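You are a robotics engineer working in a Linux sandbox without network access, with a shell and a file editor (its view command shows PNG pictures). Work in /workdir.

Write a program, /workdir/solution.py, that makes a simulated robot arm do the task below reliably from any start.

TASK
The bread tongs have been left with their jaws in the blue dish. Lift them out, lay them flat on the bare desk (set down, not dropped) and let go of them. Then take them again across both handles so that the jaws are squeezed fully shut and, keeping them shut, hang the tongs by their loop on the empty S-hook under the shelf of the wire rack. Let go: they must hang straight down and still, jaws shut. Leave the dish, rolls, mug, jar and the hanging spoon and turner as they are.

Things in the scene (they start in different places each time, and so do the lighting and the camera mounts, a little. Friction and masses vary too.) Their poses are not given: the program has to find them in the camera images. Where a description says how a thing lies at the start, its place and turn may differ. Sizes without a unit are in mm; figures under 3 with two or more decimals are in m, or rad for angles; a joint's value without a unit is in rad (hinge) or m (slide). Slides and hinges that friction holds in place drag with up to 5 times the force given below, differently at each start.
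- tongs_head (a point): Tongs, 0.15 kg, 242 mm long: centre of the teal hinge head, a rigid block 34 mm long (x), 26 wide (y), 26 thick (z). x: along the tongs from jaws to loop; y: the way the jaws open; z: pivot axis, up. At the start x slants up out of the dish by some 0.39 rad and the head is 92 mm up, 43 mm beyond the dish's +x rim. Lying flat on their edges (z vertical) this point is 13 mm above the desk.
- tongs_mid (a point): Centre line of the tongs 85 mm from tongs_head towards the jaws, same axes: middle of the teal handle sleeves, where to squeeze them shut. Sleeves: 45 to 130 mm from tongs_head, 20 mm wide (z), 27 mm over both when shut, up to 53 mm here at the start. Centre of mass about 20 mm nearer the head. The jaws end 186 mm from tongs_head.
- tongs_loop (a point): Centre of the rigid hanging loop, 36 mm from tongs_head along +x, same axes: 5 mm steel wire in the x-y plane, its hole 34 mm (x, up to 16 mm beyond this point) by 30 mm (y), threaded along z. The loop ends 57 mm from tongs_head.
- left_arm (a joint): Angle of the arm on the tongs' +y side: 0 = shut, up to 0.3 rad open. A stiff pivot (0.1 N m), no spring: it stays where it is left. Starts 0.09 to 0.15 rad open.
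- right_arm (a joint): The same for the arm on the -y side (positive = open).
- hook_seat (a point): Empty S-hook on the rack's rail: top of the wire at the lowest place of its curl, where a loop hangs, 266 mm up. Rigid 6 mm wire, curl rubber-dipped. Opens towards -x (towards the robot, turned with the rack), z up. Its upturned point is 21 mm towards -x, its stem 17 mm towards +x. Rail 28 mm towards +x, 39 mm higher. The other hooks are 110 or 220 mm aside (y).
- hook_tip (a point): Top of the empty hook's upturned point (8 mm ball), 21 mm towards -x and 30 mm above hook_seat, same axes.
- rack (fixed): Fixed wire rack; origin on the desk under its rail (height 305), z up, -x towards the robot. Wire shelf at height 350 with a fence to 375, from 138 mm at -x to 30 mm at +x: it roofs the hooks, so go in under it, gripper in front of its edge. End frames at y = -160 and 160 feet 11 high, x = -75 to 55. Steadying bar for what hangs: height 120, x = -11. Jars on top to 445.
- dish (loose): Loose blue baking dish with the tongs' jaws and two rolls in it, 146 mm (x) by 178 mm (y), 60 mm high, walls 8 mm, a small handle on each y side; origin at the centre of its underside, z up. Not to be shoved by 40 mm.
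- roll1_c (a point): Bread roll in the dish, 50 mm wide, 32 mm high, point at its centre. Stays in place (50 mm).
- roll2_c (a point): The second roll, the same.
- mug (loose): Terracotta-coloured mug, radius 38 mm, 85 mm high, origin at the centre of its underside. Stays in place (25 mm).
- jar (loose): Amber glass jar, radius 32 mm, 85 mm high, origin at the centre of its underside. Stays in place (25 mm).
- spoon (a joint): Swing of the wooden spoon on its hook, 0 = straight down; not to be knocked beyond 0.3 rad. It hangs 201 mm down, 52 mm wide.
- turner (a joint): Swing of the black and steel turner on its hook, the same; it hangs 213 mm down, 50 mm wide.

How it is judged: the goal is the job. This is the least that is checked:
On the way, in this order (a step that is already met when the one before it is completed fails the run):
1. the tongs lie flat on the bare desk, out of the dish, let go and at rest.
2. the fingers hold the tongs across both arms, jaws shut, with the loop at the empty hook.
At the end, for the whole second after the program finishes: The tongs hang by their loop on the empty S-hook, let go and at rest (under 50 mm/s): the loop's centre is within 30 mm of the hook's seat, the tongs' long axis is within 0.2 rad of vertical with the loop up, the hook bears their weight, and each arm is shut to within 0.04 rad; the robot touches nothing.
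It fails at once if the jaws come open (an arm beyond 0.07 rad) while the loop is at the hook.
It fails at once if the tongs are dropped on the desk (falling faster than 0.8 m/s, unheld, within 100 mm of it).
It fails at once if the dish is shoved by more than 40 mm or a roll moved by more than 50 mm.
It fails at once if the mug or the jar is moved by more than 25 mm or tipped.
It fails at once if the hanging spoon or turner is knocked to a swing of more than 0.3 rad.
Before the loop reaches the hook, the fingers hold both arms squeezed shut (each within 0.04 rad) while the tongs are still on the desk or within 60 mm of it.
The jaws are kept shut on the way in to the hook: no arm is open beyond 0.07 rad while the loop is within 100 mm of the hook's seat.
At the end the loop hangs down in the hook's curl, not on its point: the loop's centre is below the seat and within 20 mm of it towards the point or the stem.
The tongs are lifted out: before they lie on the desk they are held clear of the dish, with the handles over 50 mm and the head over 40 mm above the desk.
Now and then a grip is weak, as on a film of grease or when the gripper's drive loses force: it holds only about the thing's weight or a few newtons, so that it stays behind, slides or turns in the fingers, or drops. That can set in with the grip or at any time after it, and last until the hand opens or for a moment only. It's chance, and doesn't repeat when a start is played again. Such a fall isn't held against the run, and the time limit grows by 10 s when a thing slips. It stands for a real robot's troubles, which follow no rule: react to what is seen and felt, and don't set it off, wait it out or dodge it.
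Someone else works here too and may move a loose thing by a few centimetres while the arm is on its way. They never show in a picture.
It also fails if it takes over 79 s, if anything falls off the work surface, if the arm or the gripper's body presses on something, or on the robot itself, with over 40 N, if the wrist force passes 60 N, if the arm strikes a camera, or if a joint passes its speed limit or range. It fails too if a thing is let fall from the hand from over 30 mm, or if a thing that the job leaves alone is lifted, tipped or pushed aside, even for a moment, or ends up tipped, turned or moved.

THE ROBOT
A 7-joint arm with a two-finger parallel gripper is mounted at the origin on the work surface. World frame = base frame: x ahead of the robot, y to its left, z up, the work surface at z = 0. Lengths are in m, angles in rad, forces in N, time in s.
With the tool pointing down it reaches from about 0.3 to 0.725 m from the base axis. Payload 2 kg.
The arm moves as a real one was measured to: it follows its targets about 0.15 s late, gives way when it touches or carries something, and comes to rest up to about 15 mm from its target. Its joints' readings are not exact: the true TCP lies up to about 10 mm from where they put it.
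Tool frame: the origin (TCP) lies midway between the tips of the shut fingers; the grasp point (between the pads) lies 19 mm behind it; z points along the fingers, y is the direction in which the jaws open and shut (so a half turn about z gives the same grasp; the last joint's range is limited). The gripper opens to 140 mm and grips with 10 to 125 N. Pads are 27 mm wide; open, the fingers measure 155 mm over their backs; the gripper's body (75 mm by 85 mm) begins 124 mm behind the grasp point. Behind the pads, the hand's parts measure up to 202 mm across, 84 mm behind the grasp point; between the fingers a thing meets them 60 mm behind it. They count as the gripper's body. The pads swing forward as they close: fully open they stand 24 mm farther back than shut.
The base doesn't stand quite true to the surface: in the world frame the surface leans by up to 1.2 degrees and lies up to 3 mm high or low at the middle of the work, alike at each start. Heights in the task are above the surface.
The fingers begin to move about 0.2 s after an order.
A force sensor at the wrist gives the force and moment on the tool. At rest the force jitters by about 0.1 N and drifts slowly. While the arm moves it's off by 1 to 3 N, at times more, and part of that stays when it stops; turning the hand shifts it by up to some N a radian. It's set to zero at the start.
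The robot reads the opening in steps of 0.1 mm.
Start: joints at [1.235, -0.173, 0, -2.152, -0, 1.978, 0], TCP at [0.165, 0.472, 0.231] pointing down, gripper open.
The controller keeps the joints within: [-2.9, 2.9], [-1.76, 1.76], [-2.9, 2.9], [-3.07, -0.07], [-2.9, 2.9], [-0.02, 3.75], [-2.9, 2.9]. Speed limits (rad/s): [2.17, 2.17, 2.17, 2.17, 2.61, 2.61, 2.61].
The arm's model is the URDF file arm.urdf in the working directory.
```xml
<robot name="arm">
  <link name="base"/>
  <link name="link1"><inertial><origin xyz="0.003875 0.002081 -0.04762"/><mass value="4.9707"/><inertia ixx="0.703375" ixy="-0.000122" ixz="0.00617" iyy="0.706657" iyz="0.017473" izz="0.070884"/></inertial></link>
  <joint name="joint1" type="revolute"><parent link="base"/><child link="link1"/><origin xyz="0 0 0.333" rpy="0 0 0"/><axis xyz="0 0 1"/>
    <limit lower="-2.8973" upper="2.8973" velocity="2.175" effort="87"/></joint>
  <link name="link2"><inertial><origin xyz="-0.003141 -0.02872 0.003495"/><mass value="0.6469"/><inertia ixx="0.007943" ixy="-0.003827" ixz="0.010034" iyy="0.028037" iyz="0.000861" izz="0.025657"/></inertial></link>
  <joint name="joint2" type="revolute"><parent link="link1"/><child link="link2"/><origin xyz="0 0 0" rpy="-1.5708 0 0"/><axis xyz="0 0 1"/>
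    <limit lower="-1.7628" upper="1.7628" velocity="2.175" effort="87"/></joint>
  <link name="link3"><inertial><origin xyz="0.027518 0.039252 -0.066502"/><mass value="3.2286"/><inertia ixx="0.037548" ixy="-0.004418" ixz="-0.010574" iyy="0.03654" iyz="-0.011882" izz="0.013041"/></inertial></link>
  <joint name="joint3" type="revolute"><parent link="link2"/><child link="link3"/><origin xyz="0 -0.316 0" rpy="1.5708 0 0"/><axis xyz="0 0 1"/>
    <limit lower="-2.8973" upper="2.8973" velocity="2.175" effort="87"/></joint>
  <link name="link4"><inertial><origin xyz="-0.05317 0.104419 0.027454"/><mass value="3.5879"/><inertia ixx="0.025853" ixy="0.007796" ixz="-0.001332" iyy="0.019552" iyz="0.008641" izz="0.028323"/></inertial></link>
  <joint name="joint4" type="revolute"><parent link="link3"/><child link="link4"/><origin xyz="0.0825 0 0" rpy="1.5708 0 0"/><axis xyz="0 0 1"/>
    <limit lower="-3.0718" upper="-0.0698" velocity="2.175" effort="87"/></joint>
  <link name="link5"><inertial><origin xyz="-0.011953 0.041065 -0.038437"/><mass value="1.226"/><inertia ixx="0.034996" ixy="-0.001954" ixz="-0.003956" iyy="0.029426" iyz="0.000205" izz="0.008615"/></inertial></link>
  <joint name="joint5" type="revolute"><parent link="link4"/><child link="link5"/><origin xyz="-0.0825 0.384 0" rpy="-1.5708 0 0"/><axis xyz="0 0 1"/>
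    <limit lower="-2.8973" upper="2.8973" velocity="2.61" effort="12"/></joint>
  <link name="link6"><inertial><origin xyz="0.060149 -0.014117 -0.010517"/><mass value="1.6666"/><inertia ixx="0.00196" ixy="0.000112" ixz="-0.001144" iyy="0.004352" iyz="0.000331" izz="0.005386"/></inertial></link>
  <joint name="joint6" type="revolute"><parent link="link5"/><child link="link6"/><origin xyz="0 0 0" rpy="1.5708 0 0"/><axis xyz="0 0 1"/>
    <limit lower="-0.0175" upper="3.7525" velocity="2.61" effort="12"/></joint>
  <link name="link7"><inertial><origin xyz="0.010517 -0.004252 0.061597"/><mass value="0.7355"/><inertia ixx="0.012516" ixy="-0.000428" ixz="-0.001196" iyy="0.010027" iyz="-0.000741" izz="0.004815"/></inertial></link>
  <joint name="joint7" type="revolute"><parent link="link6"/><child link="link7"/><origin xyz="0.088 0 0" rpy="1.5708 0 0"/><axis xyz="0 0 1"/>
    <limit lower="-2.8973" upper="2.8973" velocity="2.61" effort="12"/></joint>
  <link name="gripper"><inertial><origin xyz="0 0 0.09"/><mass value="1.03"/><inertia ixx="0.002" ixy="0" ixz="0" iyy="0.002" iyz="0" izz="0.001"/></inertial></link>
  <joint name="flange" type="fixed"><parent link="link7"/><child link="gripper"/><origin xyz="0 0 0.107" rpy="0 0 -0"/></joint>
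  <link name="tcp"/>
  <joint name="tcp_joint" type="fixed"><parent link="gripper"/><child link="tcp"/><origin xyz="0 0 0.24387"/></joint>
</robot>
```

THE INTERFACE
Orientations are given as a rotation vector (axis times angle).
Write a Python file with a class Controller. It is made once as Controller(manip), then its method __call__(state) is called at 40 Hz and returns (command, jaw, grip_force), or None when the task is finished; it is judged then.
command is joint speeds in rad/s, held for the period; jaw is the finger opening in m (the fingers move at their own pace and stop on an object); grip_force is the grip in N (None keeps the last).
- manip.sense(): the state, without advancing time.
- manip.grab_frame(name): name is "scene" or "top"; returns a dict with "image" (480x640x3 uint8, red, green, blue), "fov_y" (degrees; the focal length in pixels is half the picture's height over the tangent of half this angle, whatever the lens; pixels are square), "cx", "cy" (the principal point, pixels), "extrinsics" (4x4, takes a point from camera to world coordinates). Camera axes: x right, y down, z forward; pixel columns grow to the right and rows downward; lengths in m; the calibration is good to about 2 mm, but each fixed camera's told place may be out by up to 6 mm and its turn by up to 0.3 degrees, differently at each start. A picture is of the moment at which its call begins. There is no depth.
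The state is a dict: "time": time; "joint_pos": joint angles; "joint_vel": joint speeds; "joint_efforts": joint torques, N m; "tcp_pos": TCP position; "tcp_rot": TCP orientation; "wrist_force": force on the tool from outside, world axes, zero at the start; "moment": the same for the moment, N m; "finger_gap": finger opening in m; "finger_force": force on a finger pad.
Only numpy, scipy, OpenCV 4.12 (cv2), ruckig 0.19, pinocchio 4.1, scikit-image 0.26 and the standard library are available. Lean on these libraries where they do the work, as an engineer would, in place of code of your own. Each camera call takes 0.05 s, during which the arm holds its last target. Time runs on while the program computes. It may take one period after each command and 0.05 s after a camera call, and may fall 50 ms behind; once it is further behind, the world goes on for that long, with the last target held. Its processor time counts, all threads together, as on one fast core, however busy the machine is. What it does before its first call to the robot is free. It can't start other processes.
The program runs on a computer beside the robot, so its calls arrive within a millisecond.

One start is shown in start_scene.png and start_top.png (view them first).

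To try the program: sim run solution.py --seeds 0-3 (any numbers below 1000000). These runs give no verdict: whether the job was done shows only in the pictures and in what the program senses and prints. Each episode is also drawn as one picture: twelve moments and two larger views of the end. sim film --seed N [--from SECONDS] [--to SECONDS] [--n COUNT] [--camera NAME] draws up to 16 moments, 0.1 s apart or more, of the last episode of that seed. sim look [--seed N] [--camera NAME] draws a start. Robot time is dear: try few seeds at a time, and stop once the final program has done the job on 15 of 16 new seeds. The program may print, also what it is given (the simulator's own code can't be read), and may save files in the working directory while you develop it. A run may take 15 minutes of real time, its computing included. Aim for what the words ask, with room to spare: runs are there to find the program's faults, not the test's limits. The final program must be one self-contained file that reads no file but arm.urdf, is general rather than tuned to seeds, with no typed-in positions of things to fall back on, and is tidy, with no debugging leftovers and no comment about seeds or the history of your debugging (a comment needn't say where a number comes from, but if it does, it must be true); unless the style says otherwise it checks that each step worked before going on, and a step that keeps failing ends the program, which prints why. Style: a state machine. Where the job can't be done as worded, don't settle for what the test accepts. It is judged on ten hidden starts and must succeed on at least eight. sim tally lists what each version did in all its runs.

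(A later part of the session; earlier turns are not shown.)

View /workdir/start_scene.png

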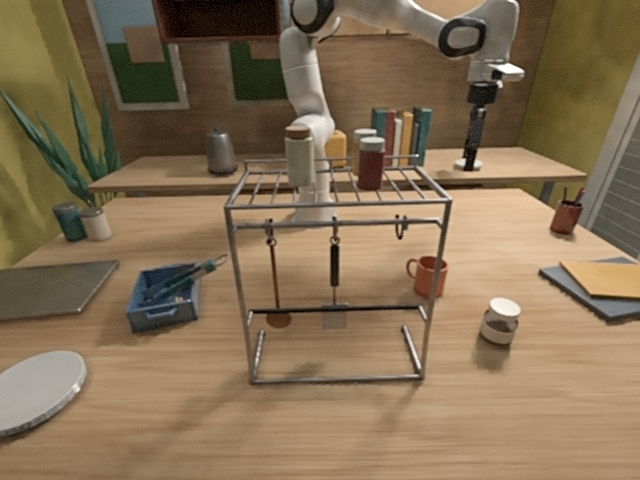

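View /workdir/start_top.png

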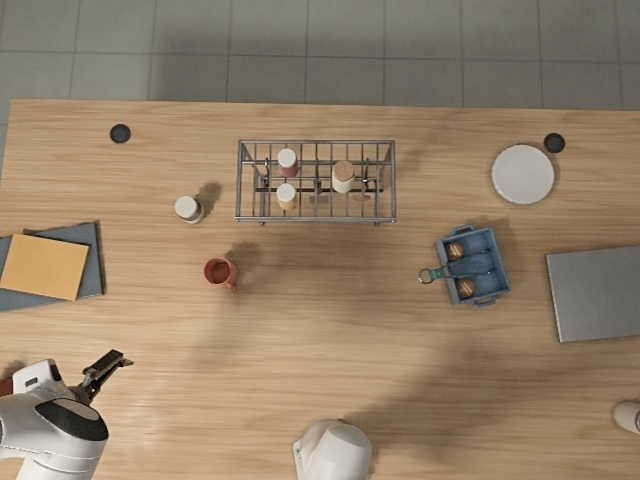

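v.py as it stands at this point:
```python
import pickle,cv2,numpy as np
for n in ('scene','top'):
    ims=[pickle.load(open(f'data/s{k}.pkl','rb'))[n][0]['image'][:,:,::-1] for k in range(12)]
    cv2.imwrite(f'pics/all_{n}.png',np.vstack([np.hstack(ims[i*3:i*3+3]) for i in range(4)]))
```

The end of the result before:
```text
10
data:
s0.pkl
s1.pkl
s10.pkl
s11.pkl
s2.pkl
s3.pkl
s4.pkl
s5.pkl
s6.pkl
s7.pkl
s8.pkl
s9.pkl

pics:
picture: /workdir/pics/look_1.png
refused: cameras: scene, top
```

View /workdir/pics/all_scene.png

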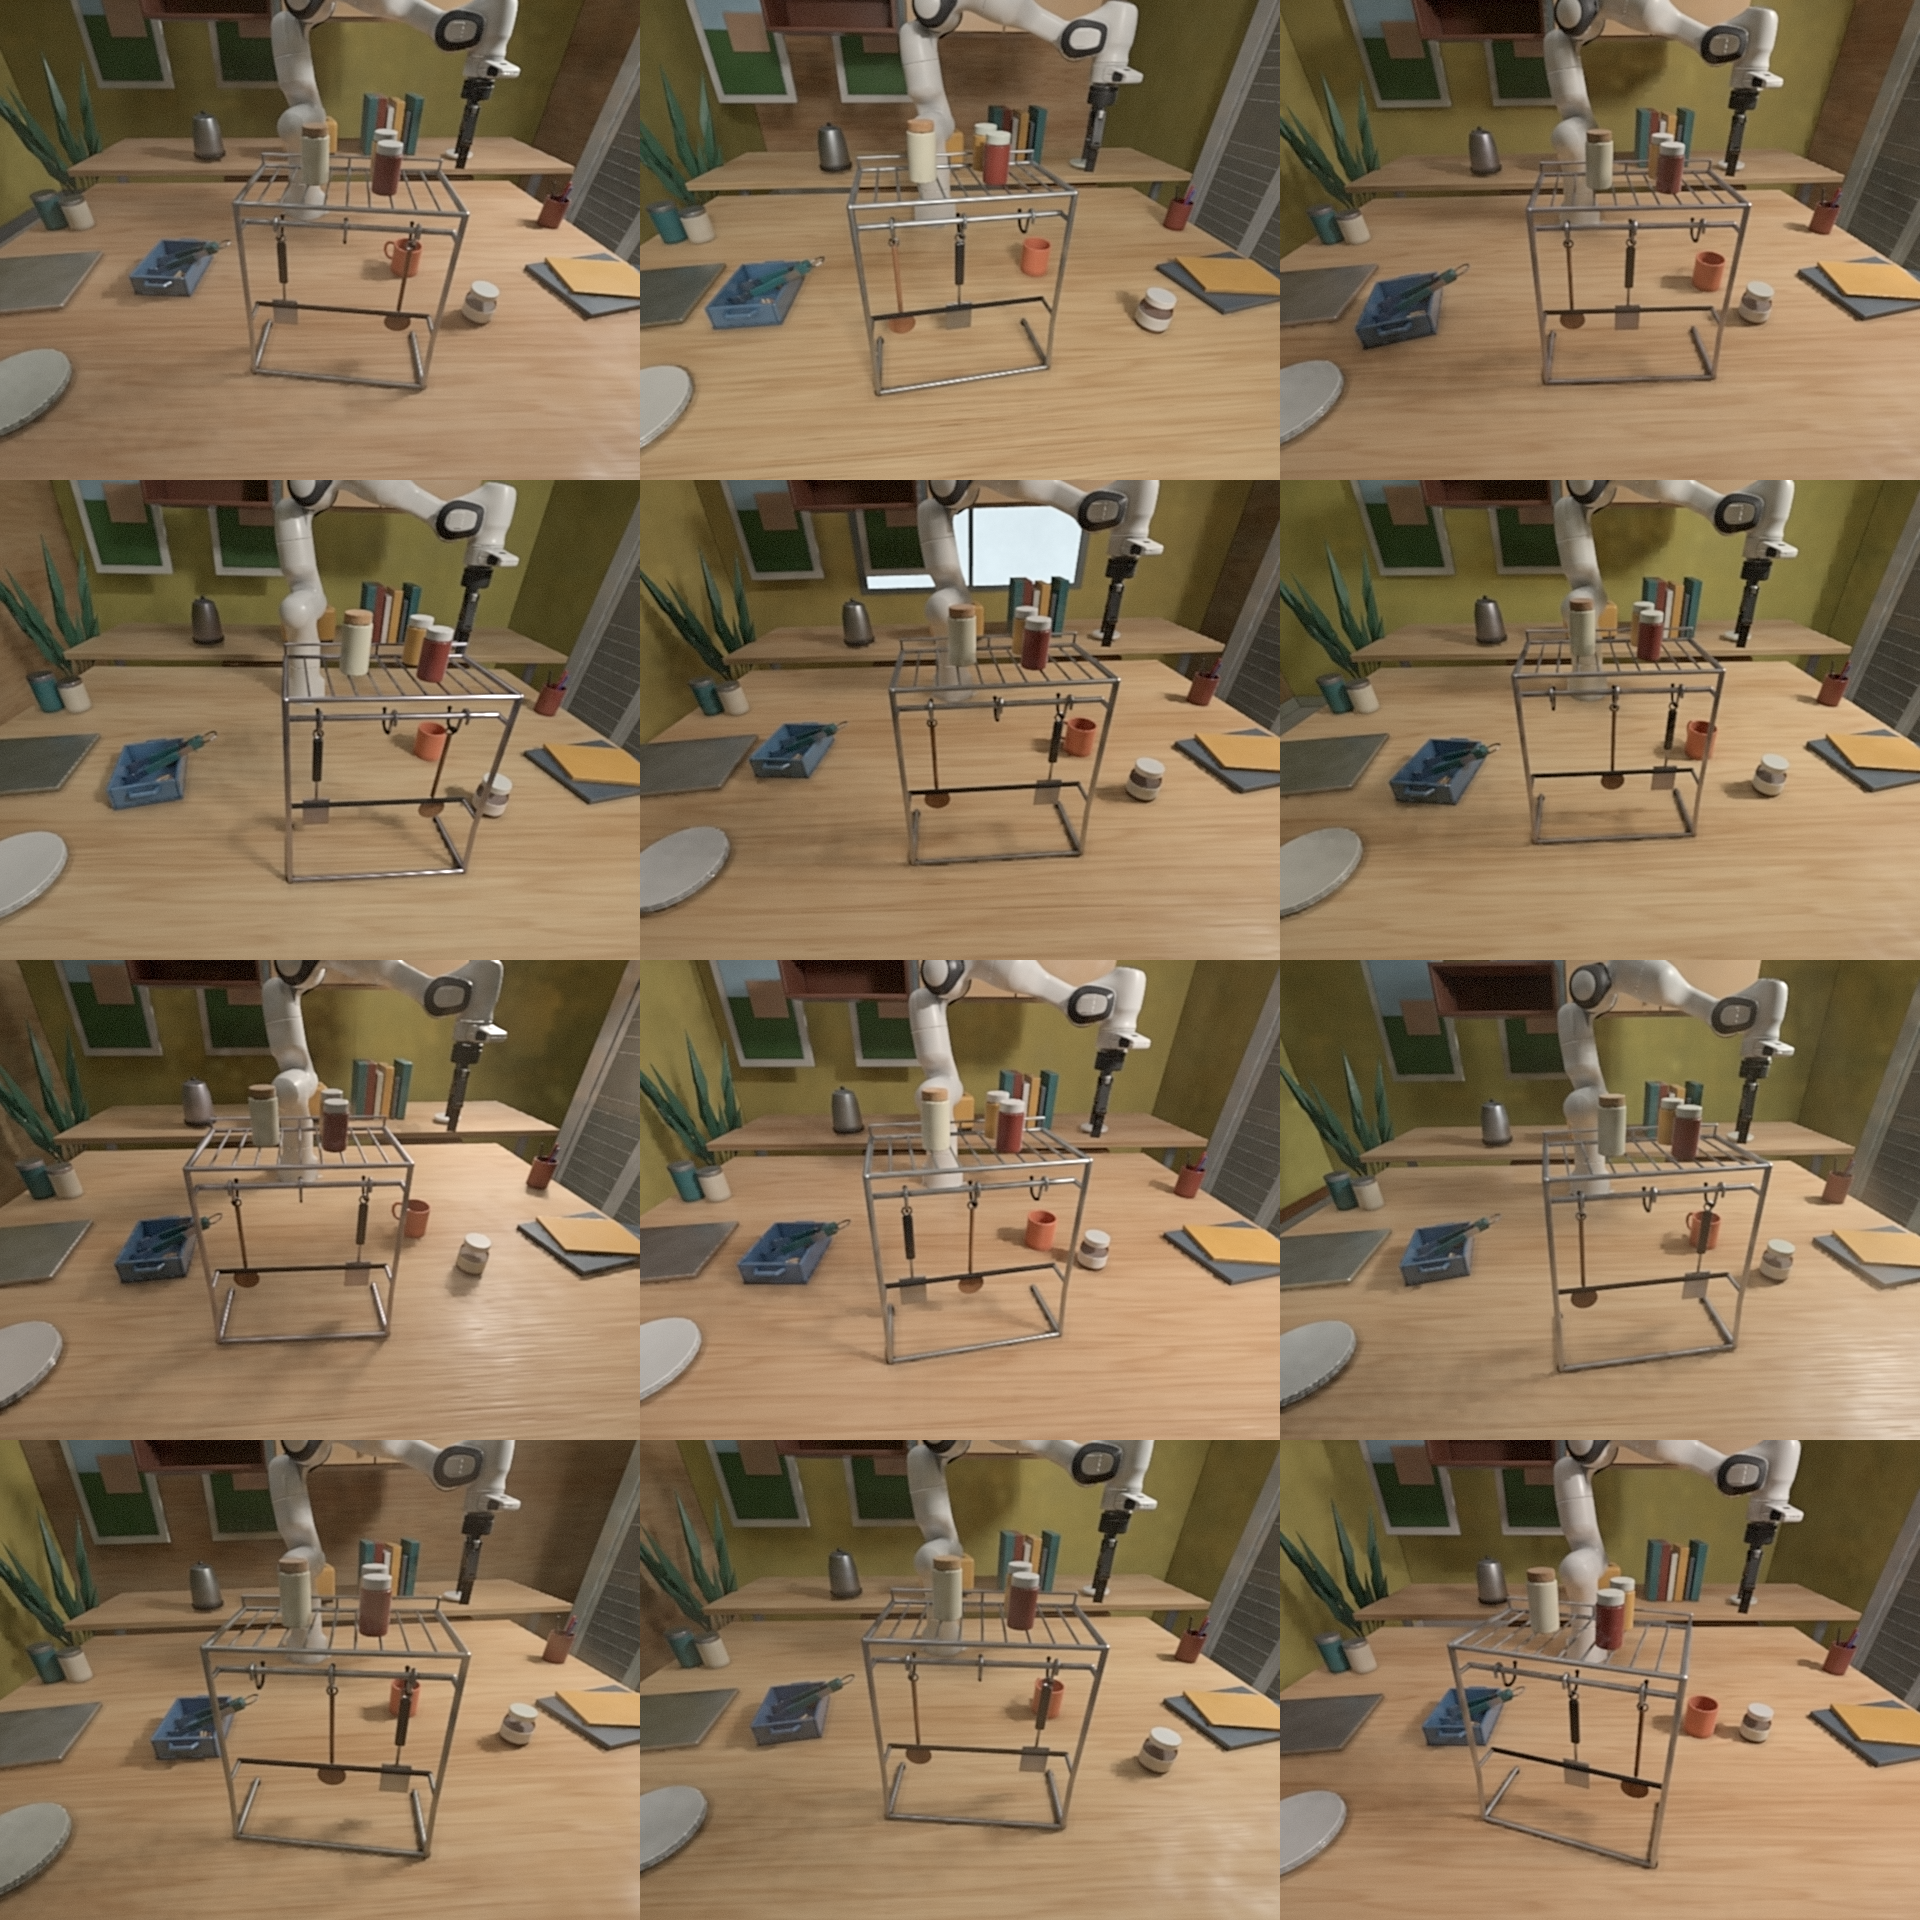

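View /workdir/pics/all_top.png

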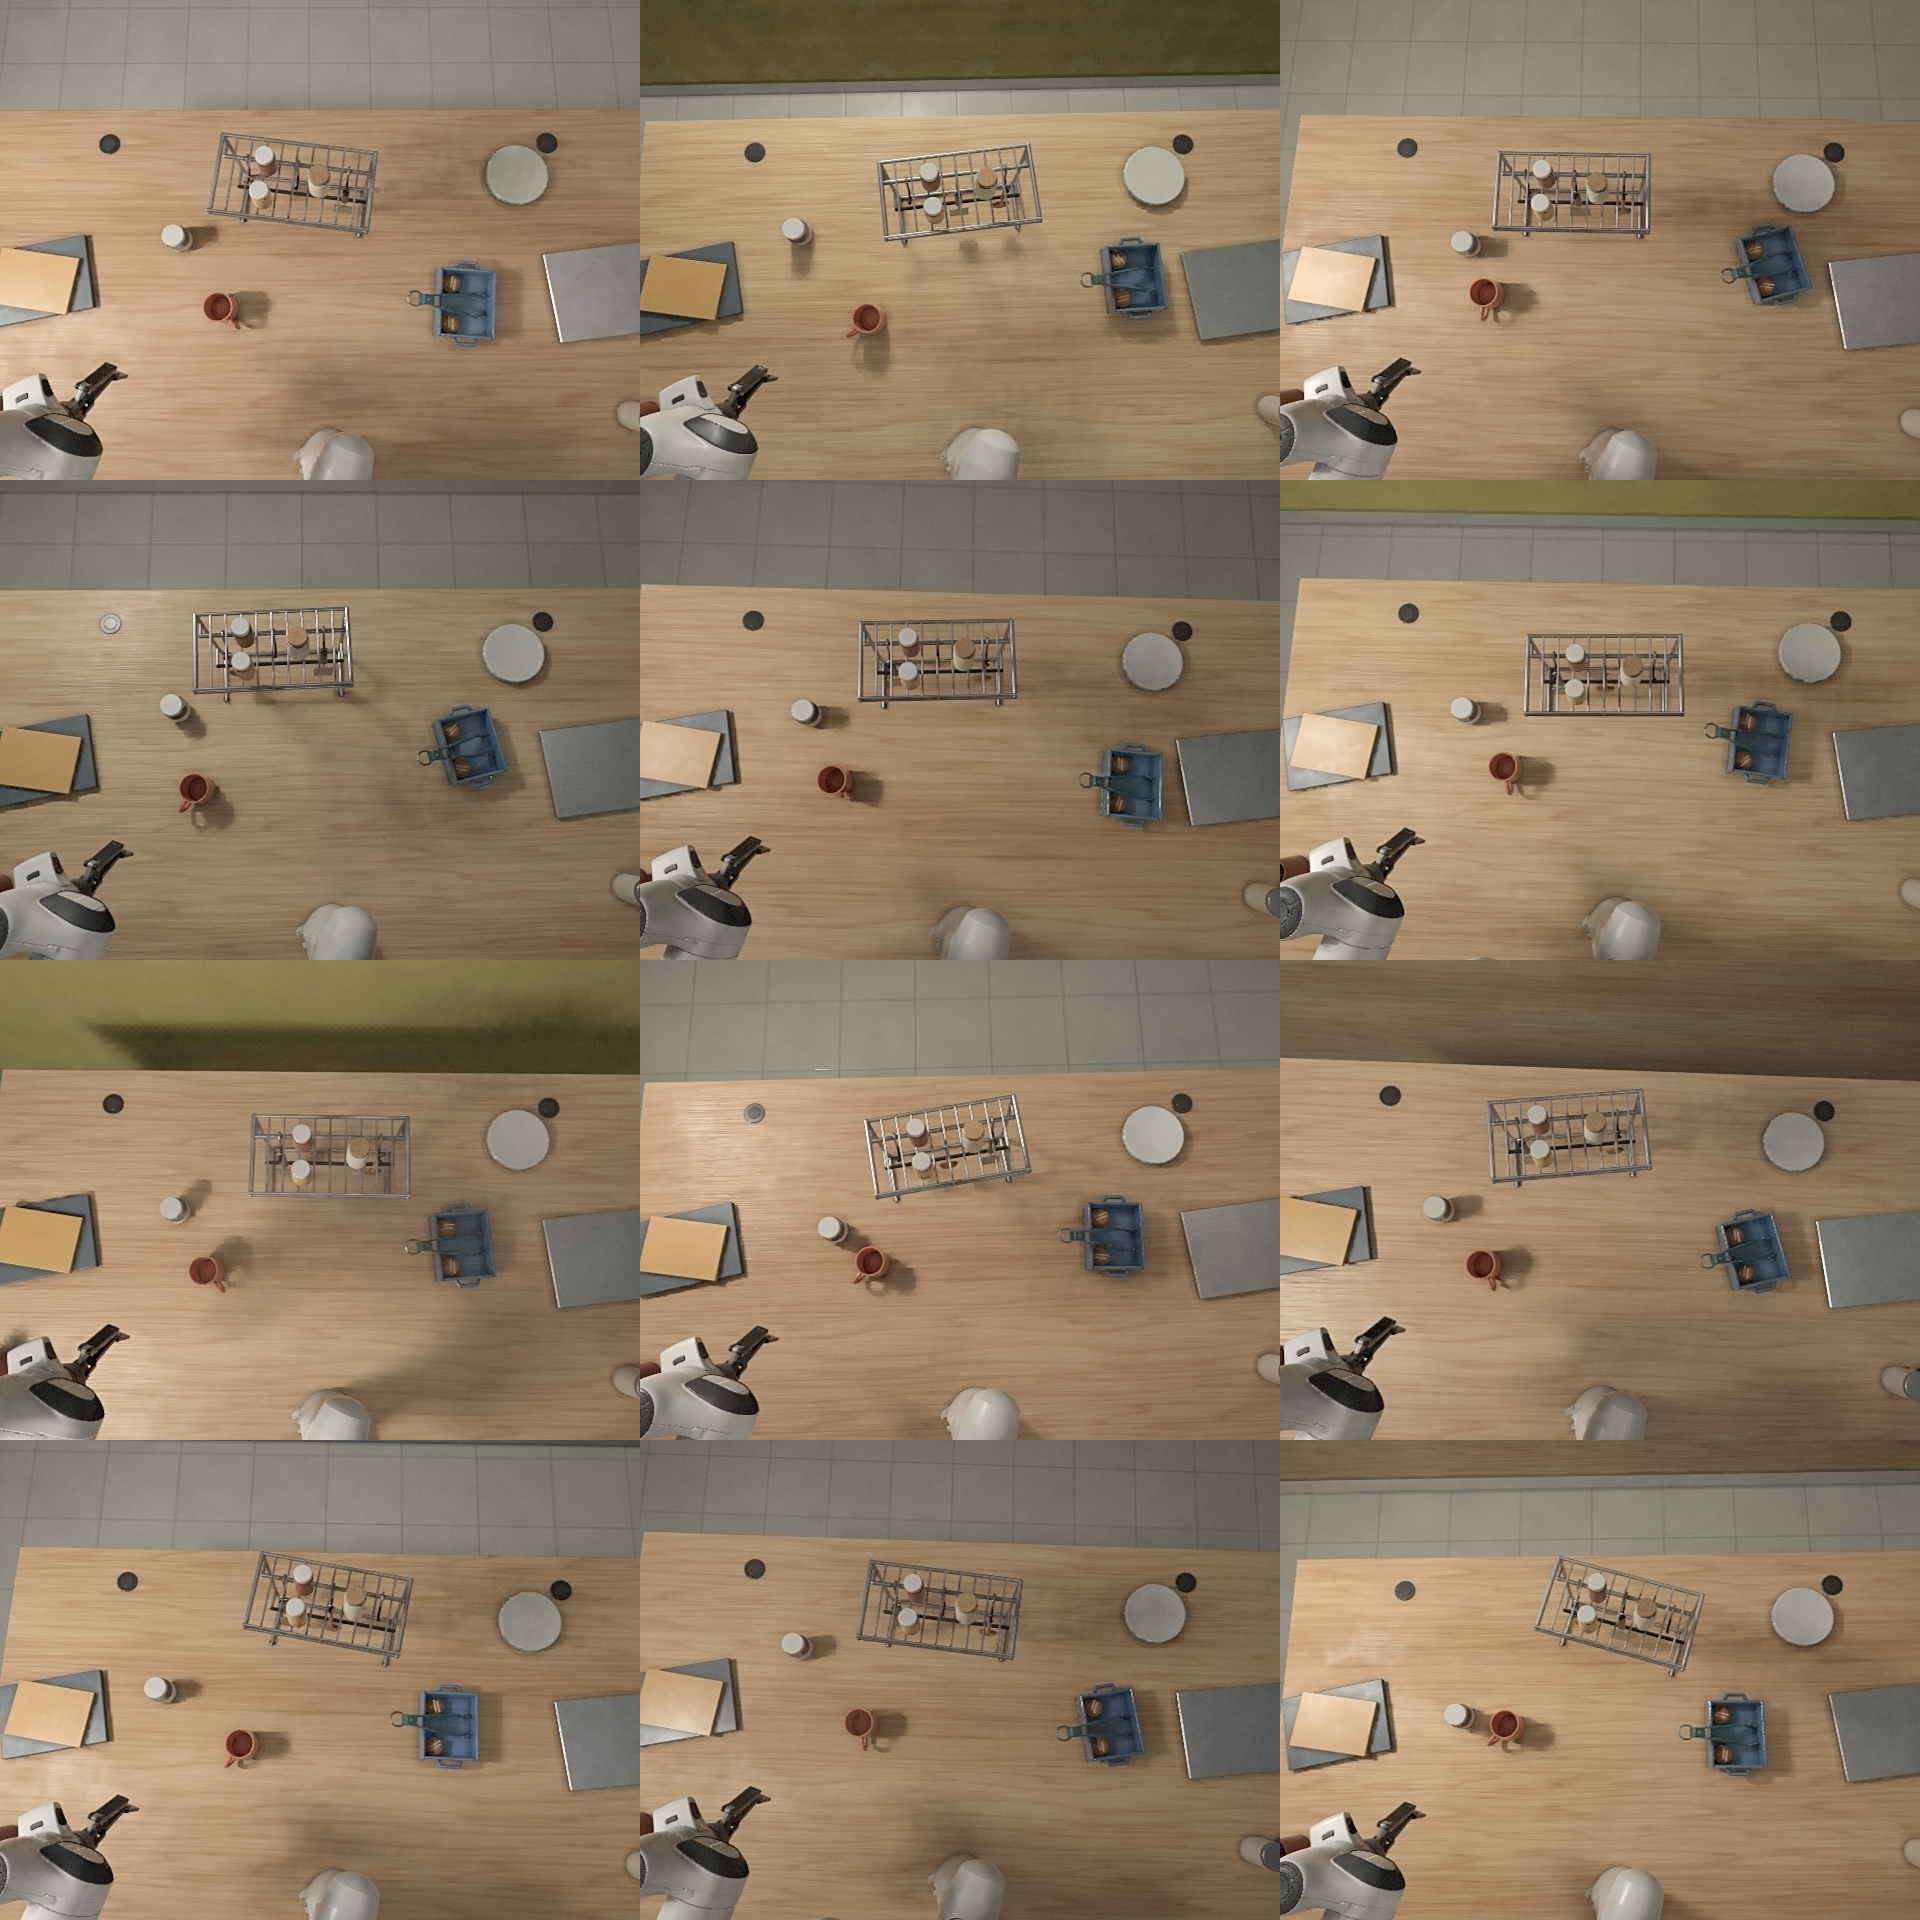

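```bash
cd /workdir; cat > v.py <<'E'
import pickle,cv2,numpy as np
def L(k,n): return np.mean([f['image'] for f in pickle.load(open(f'data/s{k}.pkl','rb'))[n]],0).astype(np.uint8)[:,:,::-1]
def Z(im,x,y,w,h,s): return cv2.resize(im[y:y+h,x:x+w],None,fx=s,fy=s,interpolation=cv2.INTER_CUBIC)
cv2.imwrite('pics/a.png',np.vstack([np.hstack([Z(L(1,'top'),425,225,120,100,7),Z(L(1,'scene'),65,240,120,100,7)]),np.hstack([Z(L(3,'top'),405,215,120,100,7),Z(L(3,'scene'),100,235,120,100,7)])]))
cv2.imwrite('pics/b.png',np.hstack([Z(L(3,'scene'),270,120,260,290,4),Z(L(3,'top'),180,100,190,145,8)[:,:]])[:,:] )
E
python v.py
```

View /workdir/pics/a.png

View /workdir/pics/b.png

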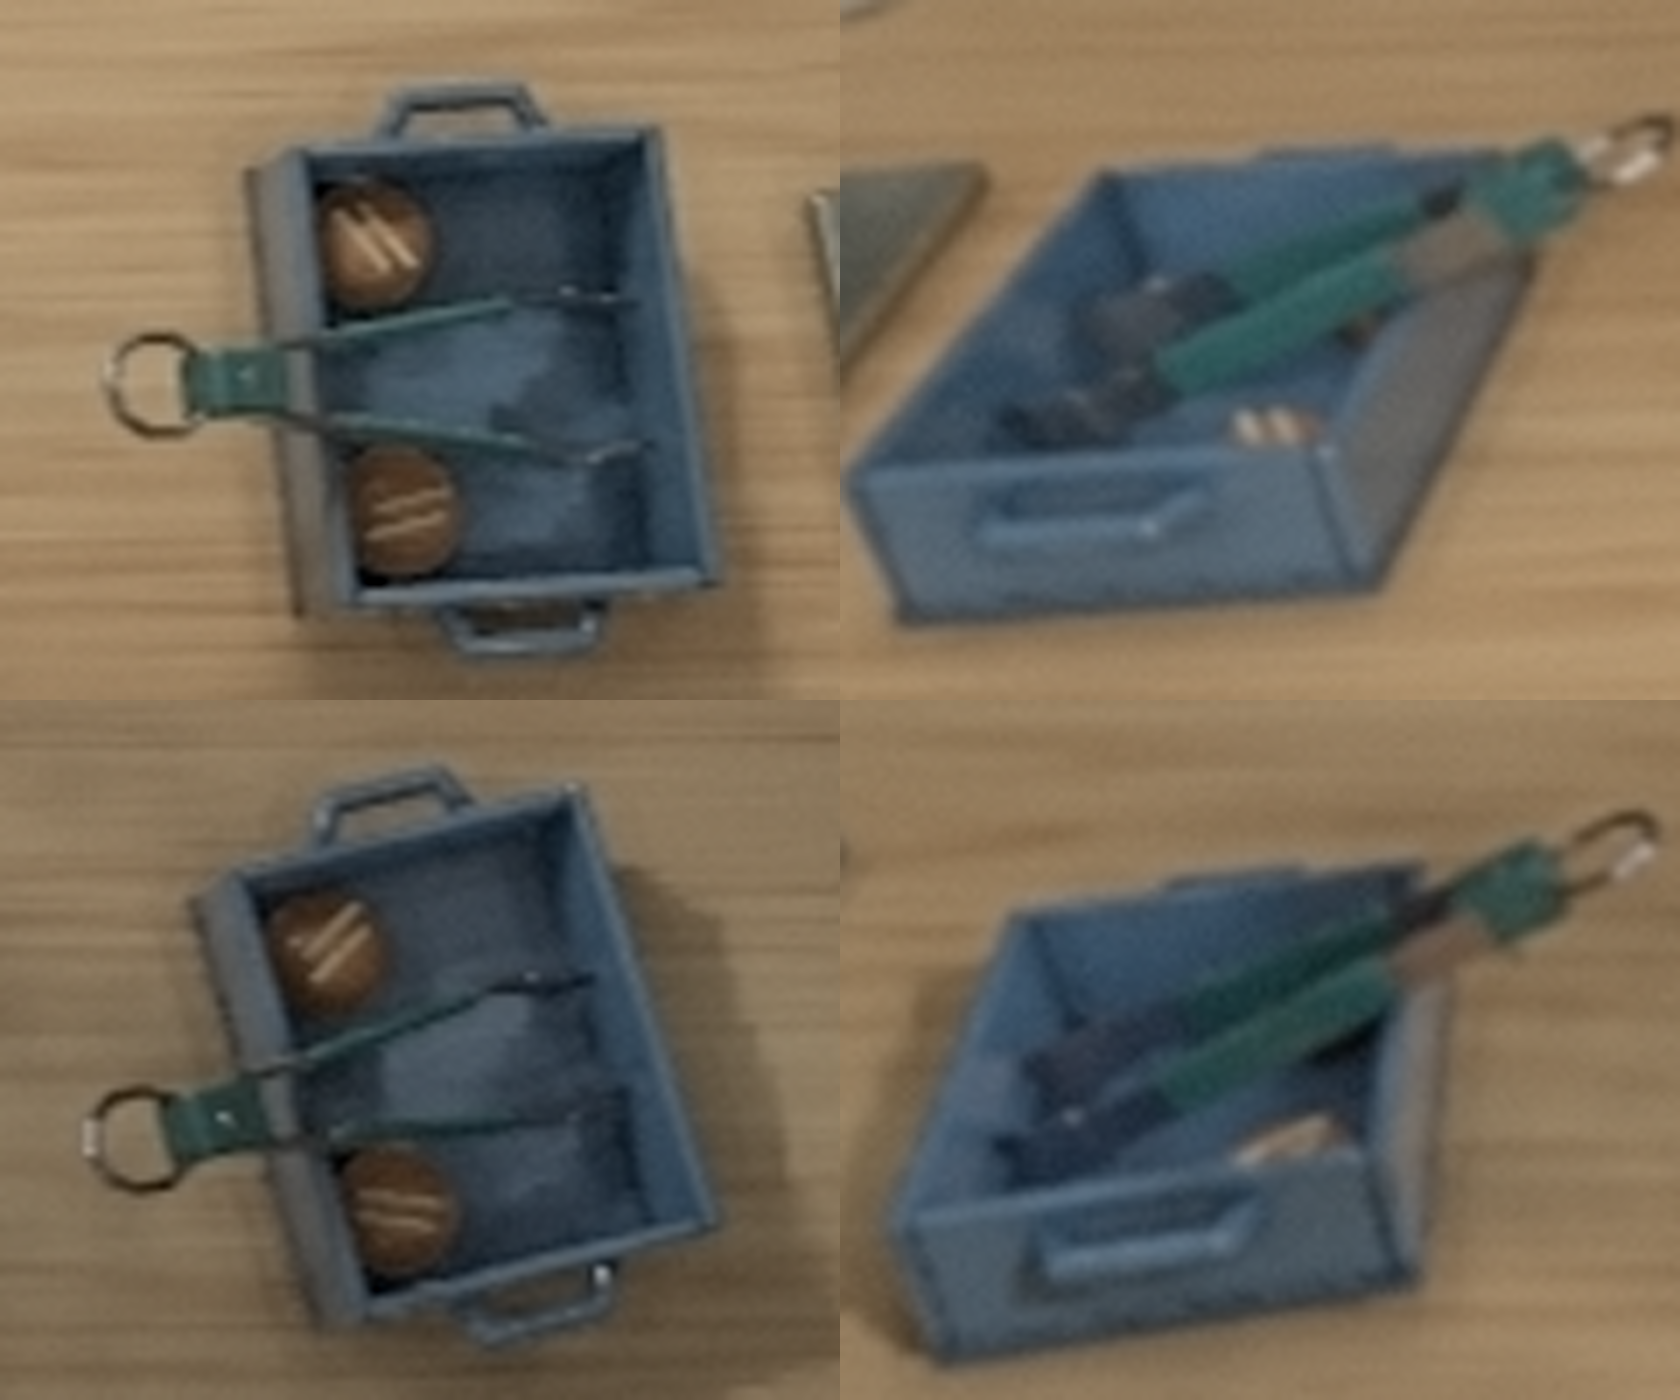

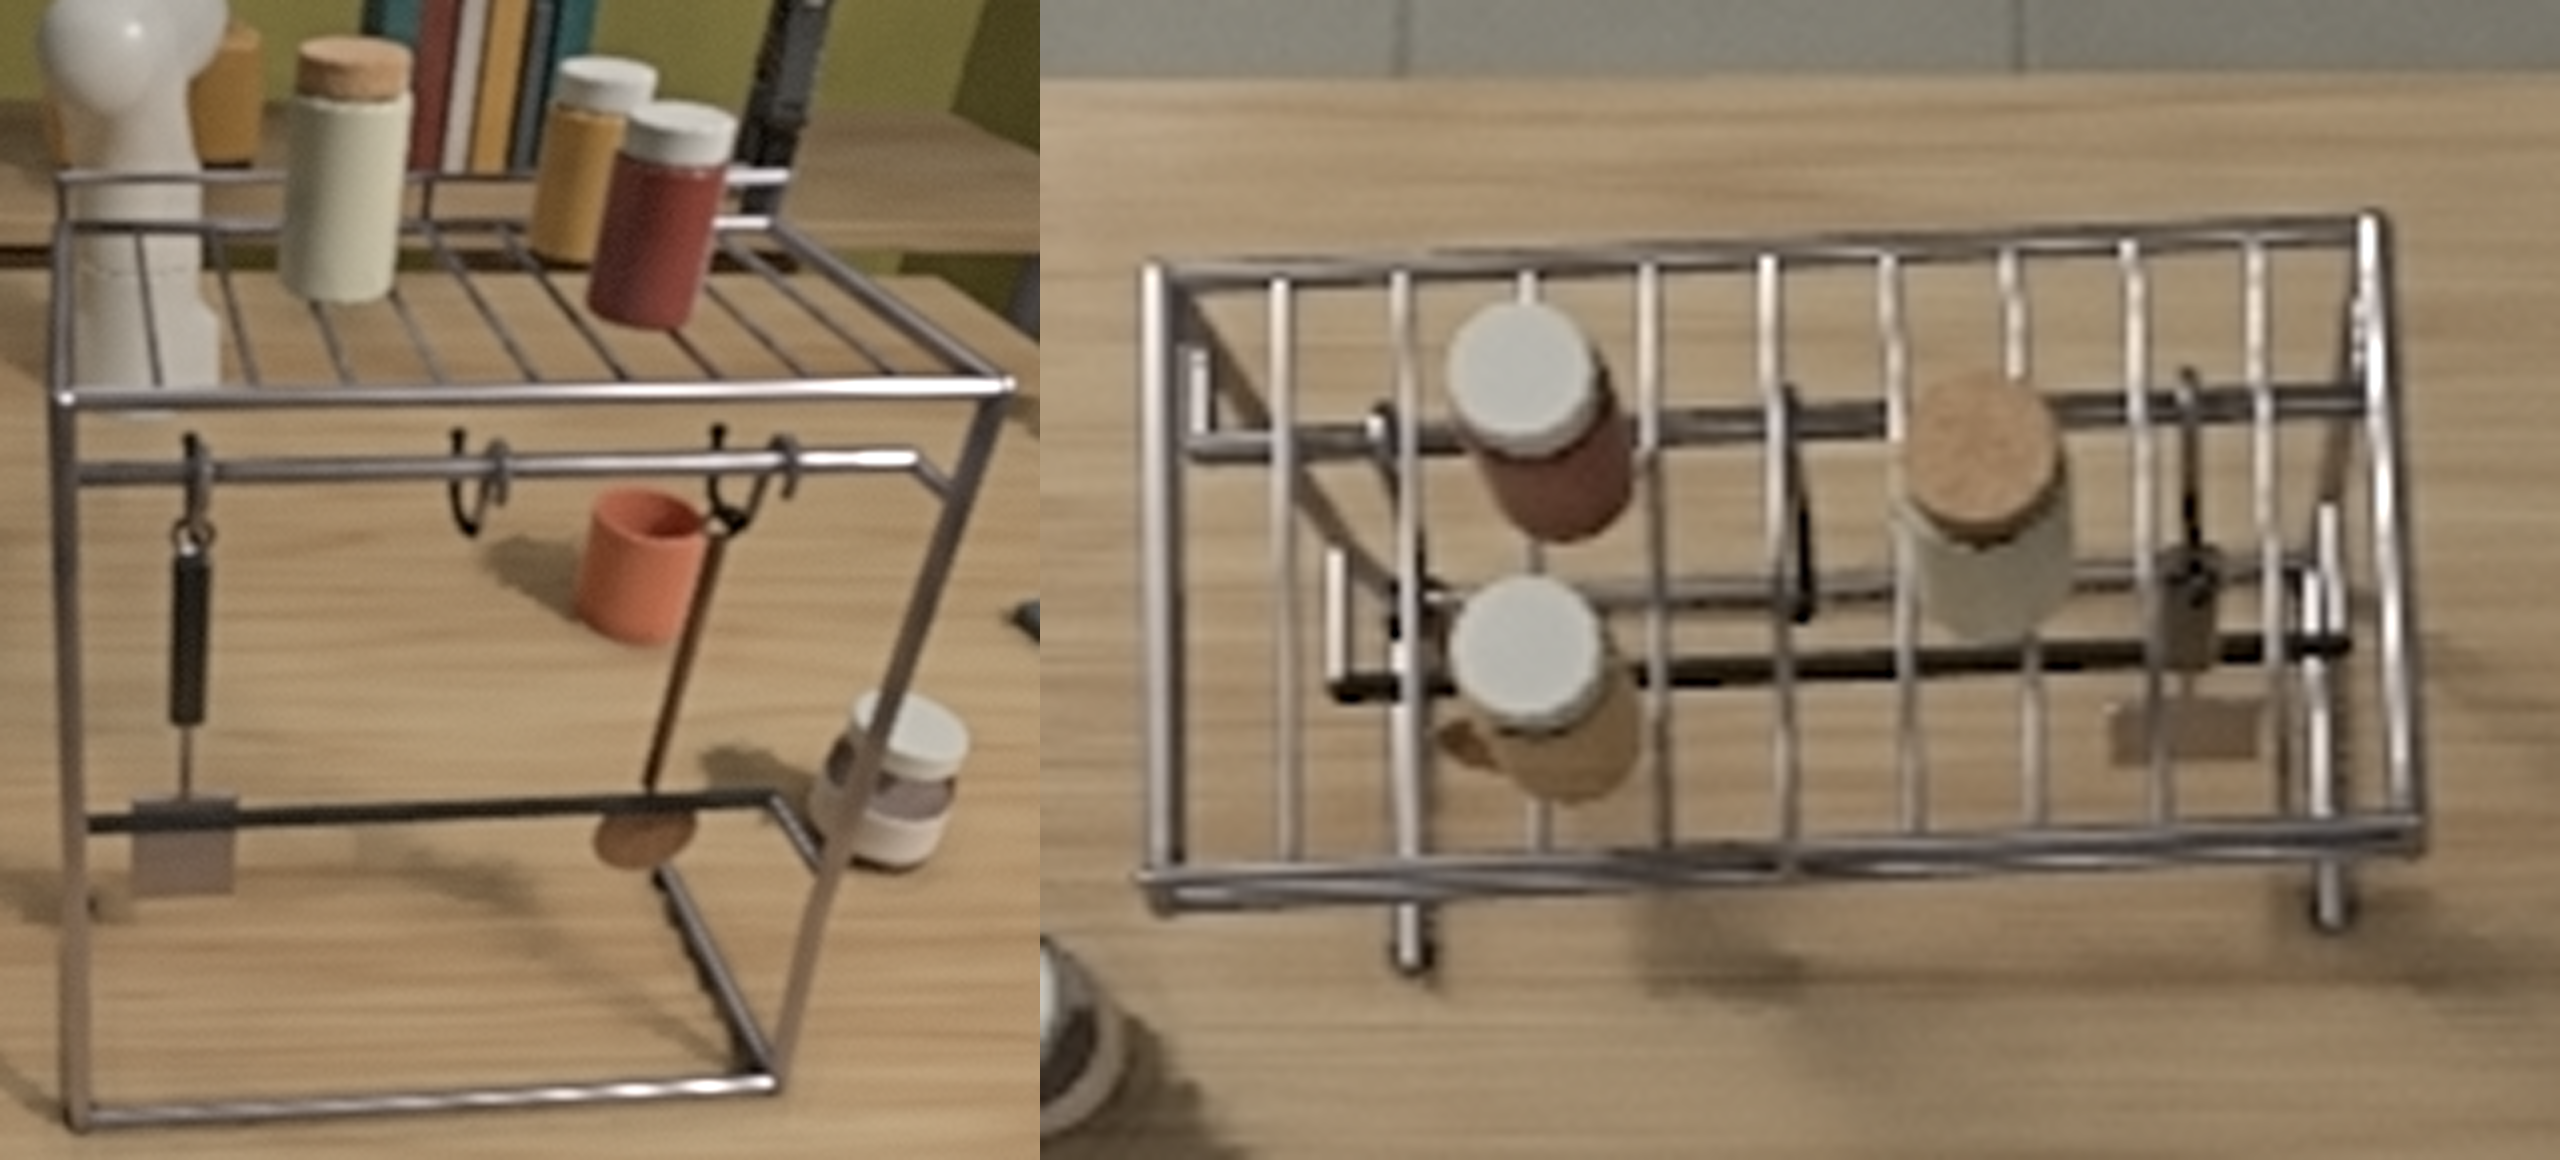

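```bash
cd /workdir; cat > v.py <<'E'
import pickle,cv2,numpy as np
rows=[]
for k in range(12):
    d=pickle.load(open(f'data/s{k}.pkl','rb'))
    t=[]
    for n,(x,y) in (('top',(390,225)),('scene',(70,228))):
        im=d[n][0]['image'][y:y+100,x:x+180].astype(np.float32)
        r,g,b=cv2.split(cv2.GaussianBlur(im,(0,0),0.6))
        s=r+g+b+20
        teal=np.minimum((g-r)/s*0.6,(g-b)/s+0.04)
        t+= [im[:,:,::-1].astype(np.uint8), cv2.cvtColor(np.clip(teal*3000,0,255).astype(np.uint8),cv2.COLOR_GRAY2BGR)]
    rows.append(np.hstack(t))
cv2.imwrite('pics/a.png',cv2.resize(np.vstack(rows[:8]),None,fx=2.2,fy=2.2,interpolation=cv2.INTER_NEAREST))
im=pickle.load(open(f'data/s1.pkl','rb'))['top'][0]['image']
np.set_printoptions(linewidth=200)
for c in range(3): print(im[272:287,455,c],im[264:276,485,c],im[279,448:470,c])
E
python v.py
cat > kin.py <<'E'
import pinocchio as pin, numpy as np
from scipy.spatial.transform import Rotation as R
from scipy.optimize import least_squares
m=pin.buildModelFromUrdf('arm.urdf');d=m.createData();f=m.getFrameId('tcp')
def fk(q): pin.framesForwardKinematics(m,d,q); return d.oMf[f].copy()
np.set_printoptions(precision=2,suppress=True,linewidth=200)
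for x,y,yaw in ((.62,0,0),(.68,0,0),(.62,.2,-.25),(.62,-.15,.25),(.62,.2,.25)):
  for pitch in (10,20,30,55):
    Rt=(R.from_euler('z',yaw)*R.from_euler('y',np.radians(pitch-90))*R.from_euler('x',np.pi)).as_matrix()
    p=np.array([x,y,.15]) if pitch<50 else np.array([x-.08,y,.2])
    q0=np.array([0,.3,0,-2.4,0,3.2,0])
    r=least_squares(lambda q:np.r_[fk(q).translation-p,.3*pin.log3(Rt.T@fk(q).rotation),.002*(q-q0)],q0,bounds=(m.lowerPositionLimit+.08,m.upperPositionLimit-.08))
    fk(r.x);print(x,y,yaw,pitch,r.x,np.abs(r.fun[:6]).max().round(4),d.oMi[4].translation,d.oMi[6].translation)
E
python kin.py
```

View /workdir/pics/a.png

```text
[149 148 134 112  85  72  73  69  69  68  67  56  71 144 159] [53 37 37 36 30 65 77 43 41 45 53 60] [171 176 133  72  64  68  63  69  73  55  52  60  72  67  54  57  59  59  79  92  95  76]
[131 137 131 119 101  93  98  95  94  90  84  66  71 136 143] [47 35 39 43 42 82 98 65 62 65 72 77] [152 162 127  75  76  85  86  95 100  83  79  84  94  86  74  77  78  75  90  99 100  82]
[103 113 113 106  92  87  93  90  89  85  76  54  55 114 117] [ 42  32  38  44  43  83 100  69  68  73  82  88] [122 136 105  59  64  77  80  90  96  79  75  80  89  82  69  72  74  72  87  97  99  84]
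0.62 0 0 10 [-1.17 -1.68  2.05 -2.78  0.33  3.67  1.63] 0.097 [-0.05  0.31  0.26] [0.25 0.07 0.2 ]
0.62 0 0 20 [ 0.   -0.04 -0.   -2.78 -0.    3.67 -0.  ] 0.088 [ 0.07 -0.    0.65] [ 0.3  -0.    0.33]
0.62 0 0 30 [ 0.   -0.   -0.   -2.78  0.    3.67 -0.  ] 0.045 [0.08 0.   0.65] [0.3  0.   0.32]
0.62 0 0 55 [-0.   -0.44  0.   -2.81 -0.    2.98  0.  ] 0.0 [-0.06  0.    0.65] [ 0.27 -0.    0.44]
0.68 0 0 10 [ 1.74  1.68 -1.21 -2.58  0.24  3.67  1.58] 0.1015 [0.02 0.32 0.27] [0.33 0.08 0.2 ]
0.68 0 0 20 [ 0.    0.14 -0.   -2.58 -0.    3.67  0.  ] 0.0824 [0.13 0.   0.63] [0.36 0.   0.32]
0.68 0 0 30 [ 0.    0.16 -0.   -2.59 -0.    3.67  0.  ] 0.0382 [0.13 0.   0.63] [ 0.35 -0.    0.31]
0.68 0 0 55 [-0.   -0.25  0.   -2.63 -0.    3.    0.  ] 0.0 [0.   0.   0.66] [ 0.33 -0.    0.44]
0.62 0.2 -0.25 10 [ 1.87  1.26 -0.93 -2.37  1.36  3.67  0.36] 0.0001 [-0.03  0.32  0.38] [0.26 0.26 0.13]
0.62 0.2 -0.25 20 [ 1.78  0.94 -0.92 -2.41  1.27  3.67  0.17] 0.0 [0.   0.29 0.48] [0.27 0.27 0.19]
0.62 0.2 -0.25 30 [ 1.61  0.63 -0.81 -2.33  1.45  3.67 -0.29] 0.0001 [0.05 0.23 0.55] [0.29 0.31 0.25]
0.62 0.2 -0.25 55 [-0.28 -0.34  0.76 -2.54 -0.43  2.71  1.12] 0.0 [-0.03  0.07  0.65] [0.29 0.18 0.47]
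0.62 -0.15 0.25 10 [-1.9   1.33  1.   -2.58 -0.93  3.67 -0.85] 0.0001 [-0.04 -0.32  0.36] [ 0.26 -0.17  0.15]
0.62 -0.15 0.25 20 [-1.83  1.    1.06 -2.62 -0.8   3.67 -0.65] 0.0001 [-0.   -0.3   0.47] [ 0.26 -0.19  0.2 ]
0.62 -0.15 0.25 30 [-1.64  0.6   0.93 -2.52 -1.08  3.67 -0.04] 0.0 [ 0.05 -0.22  0.57] [ 0.28 -0.23  0.25]
0.62 -0.15 0.25 55 [ 0.31 -0.42 -0.71 -2.63  0.29  2.79 -0.92] 0.0 [-0.05 -0.07  0.65] [ 0.29 -0.14  0.46]
0.62 0.2 0.25 10 [ 2.15  1.68 -1.17 -2.67  0.26  3.67  1.61] 0.0852 [-0.1   0.3   0.27] [0.26 0.16 0.2 ]
0.62 0.2 0.25 20 [ 1.87  0.64 -1.39 -2.68  0.    3.67  0.67] 0.063 [0.02 0.21 0.58] [0.29 0.14 0.31]
0.62 0.2 0.25 30 [ 1.51  0.22 -1.14 -2.68  0.01  3.67  0.23] 0.0392 [0.08 0.1  0.63] [0.31 0.11 0.31]
0.62 0.2 0.25 55 [ 0.14 -0.33  0.25 -2.7  -0.03  2.99  0.17] 0.0 [-0.03  0.02  0.66] [0.28 0.12 0.44]
```

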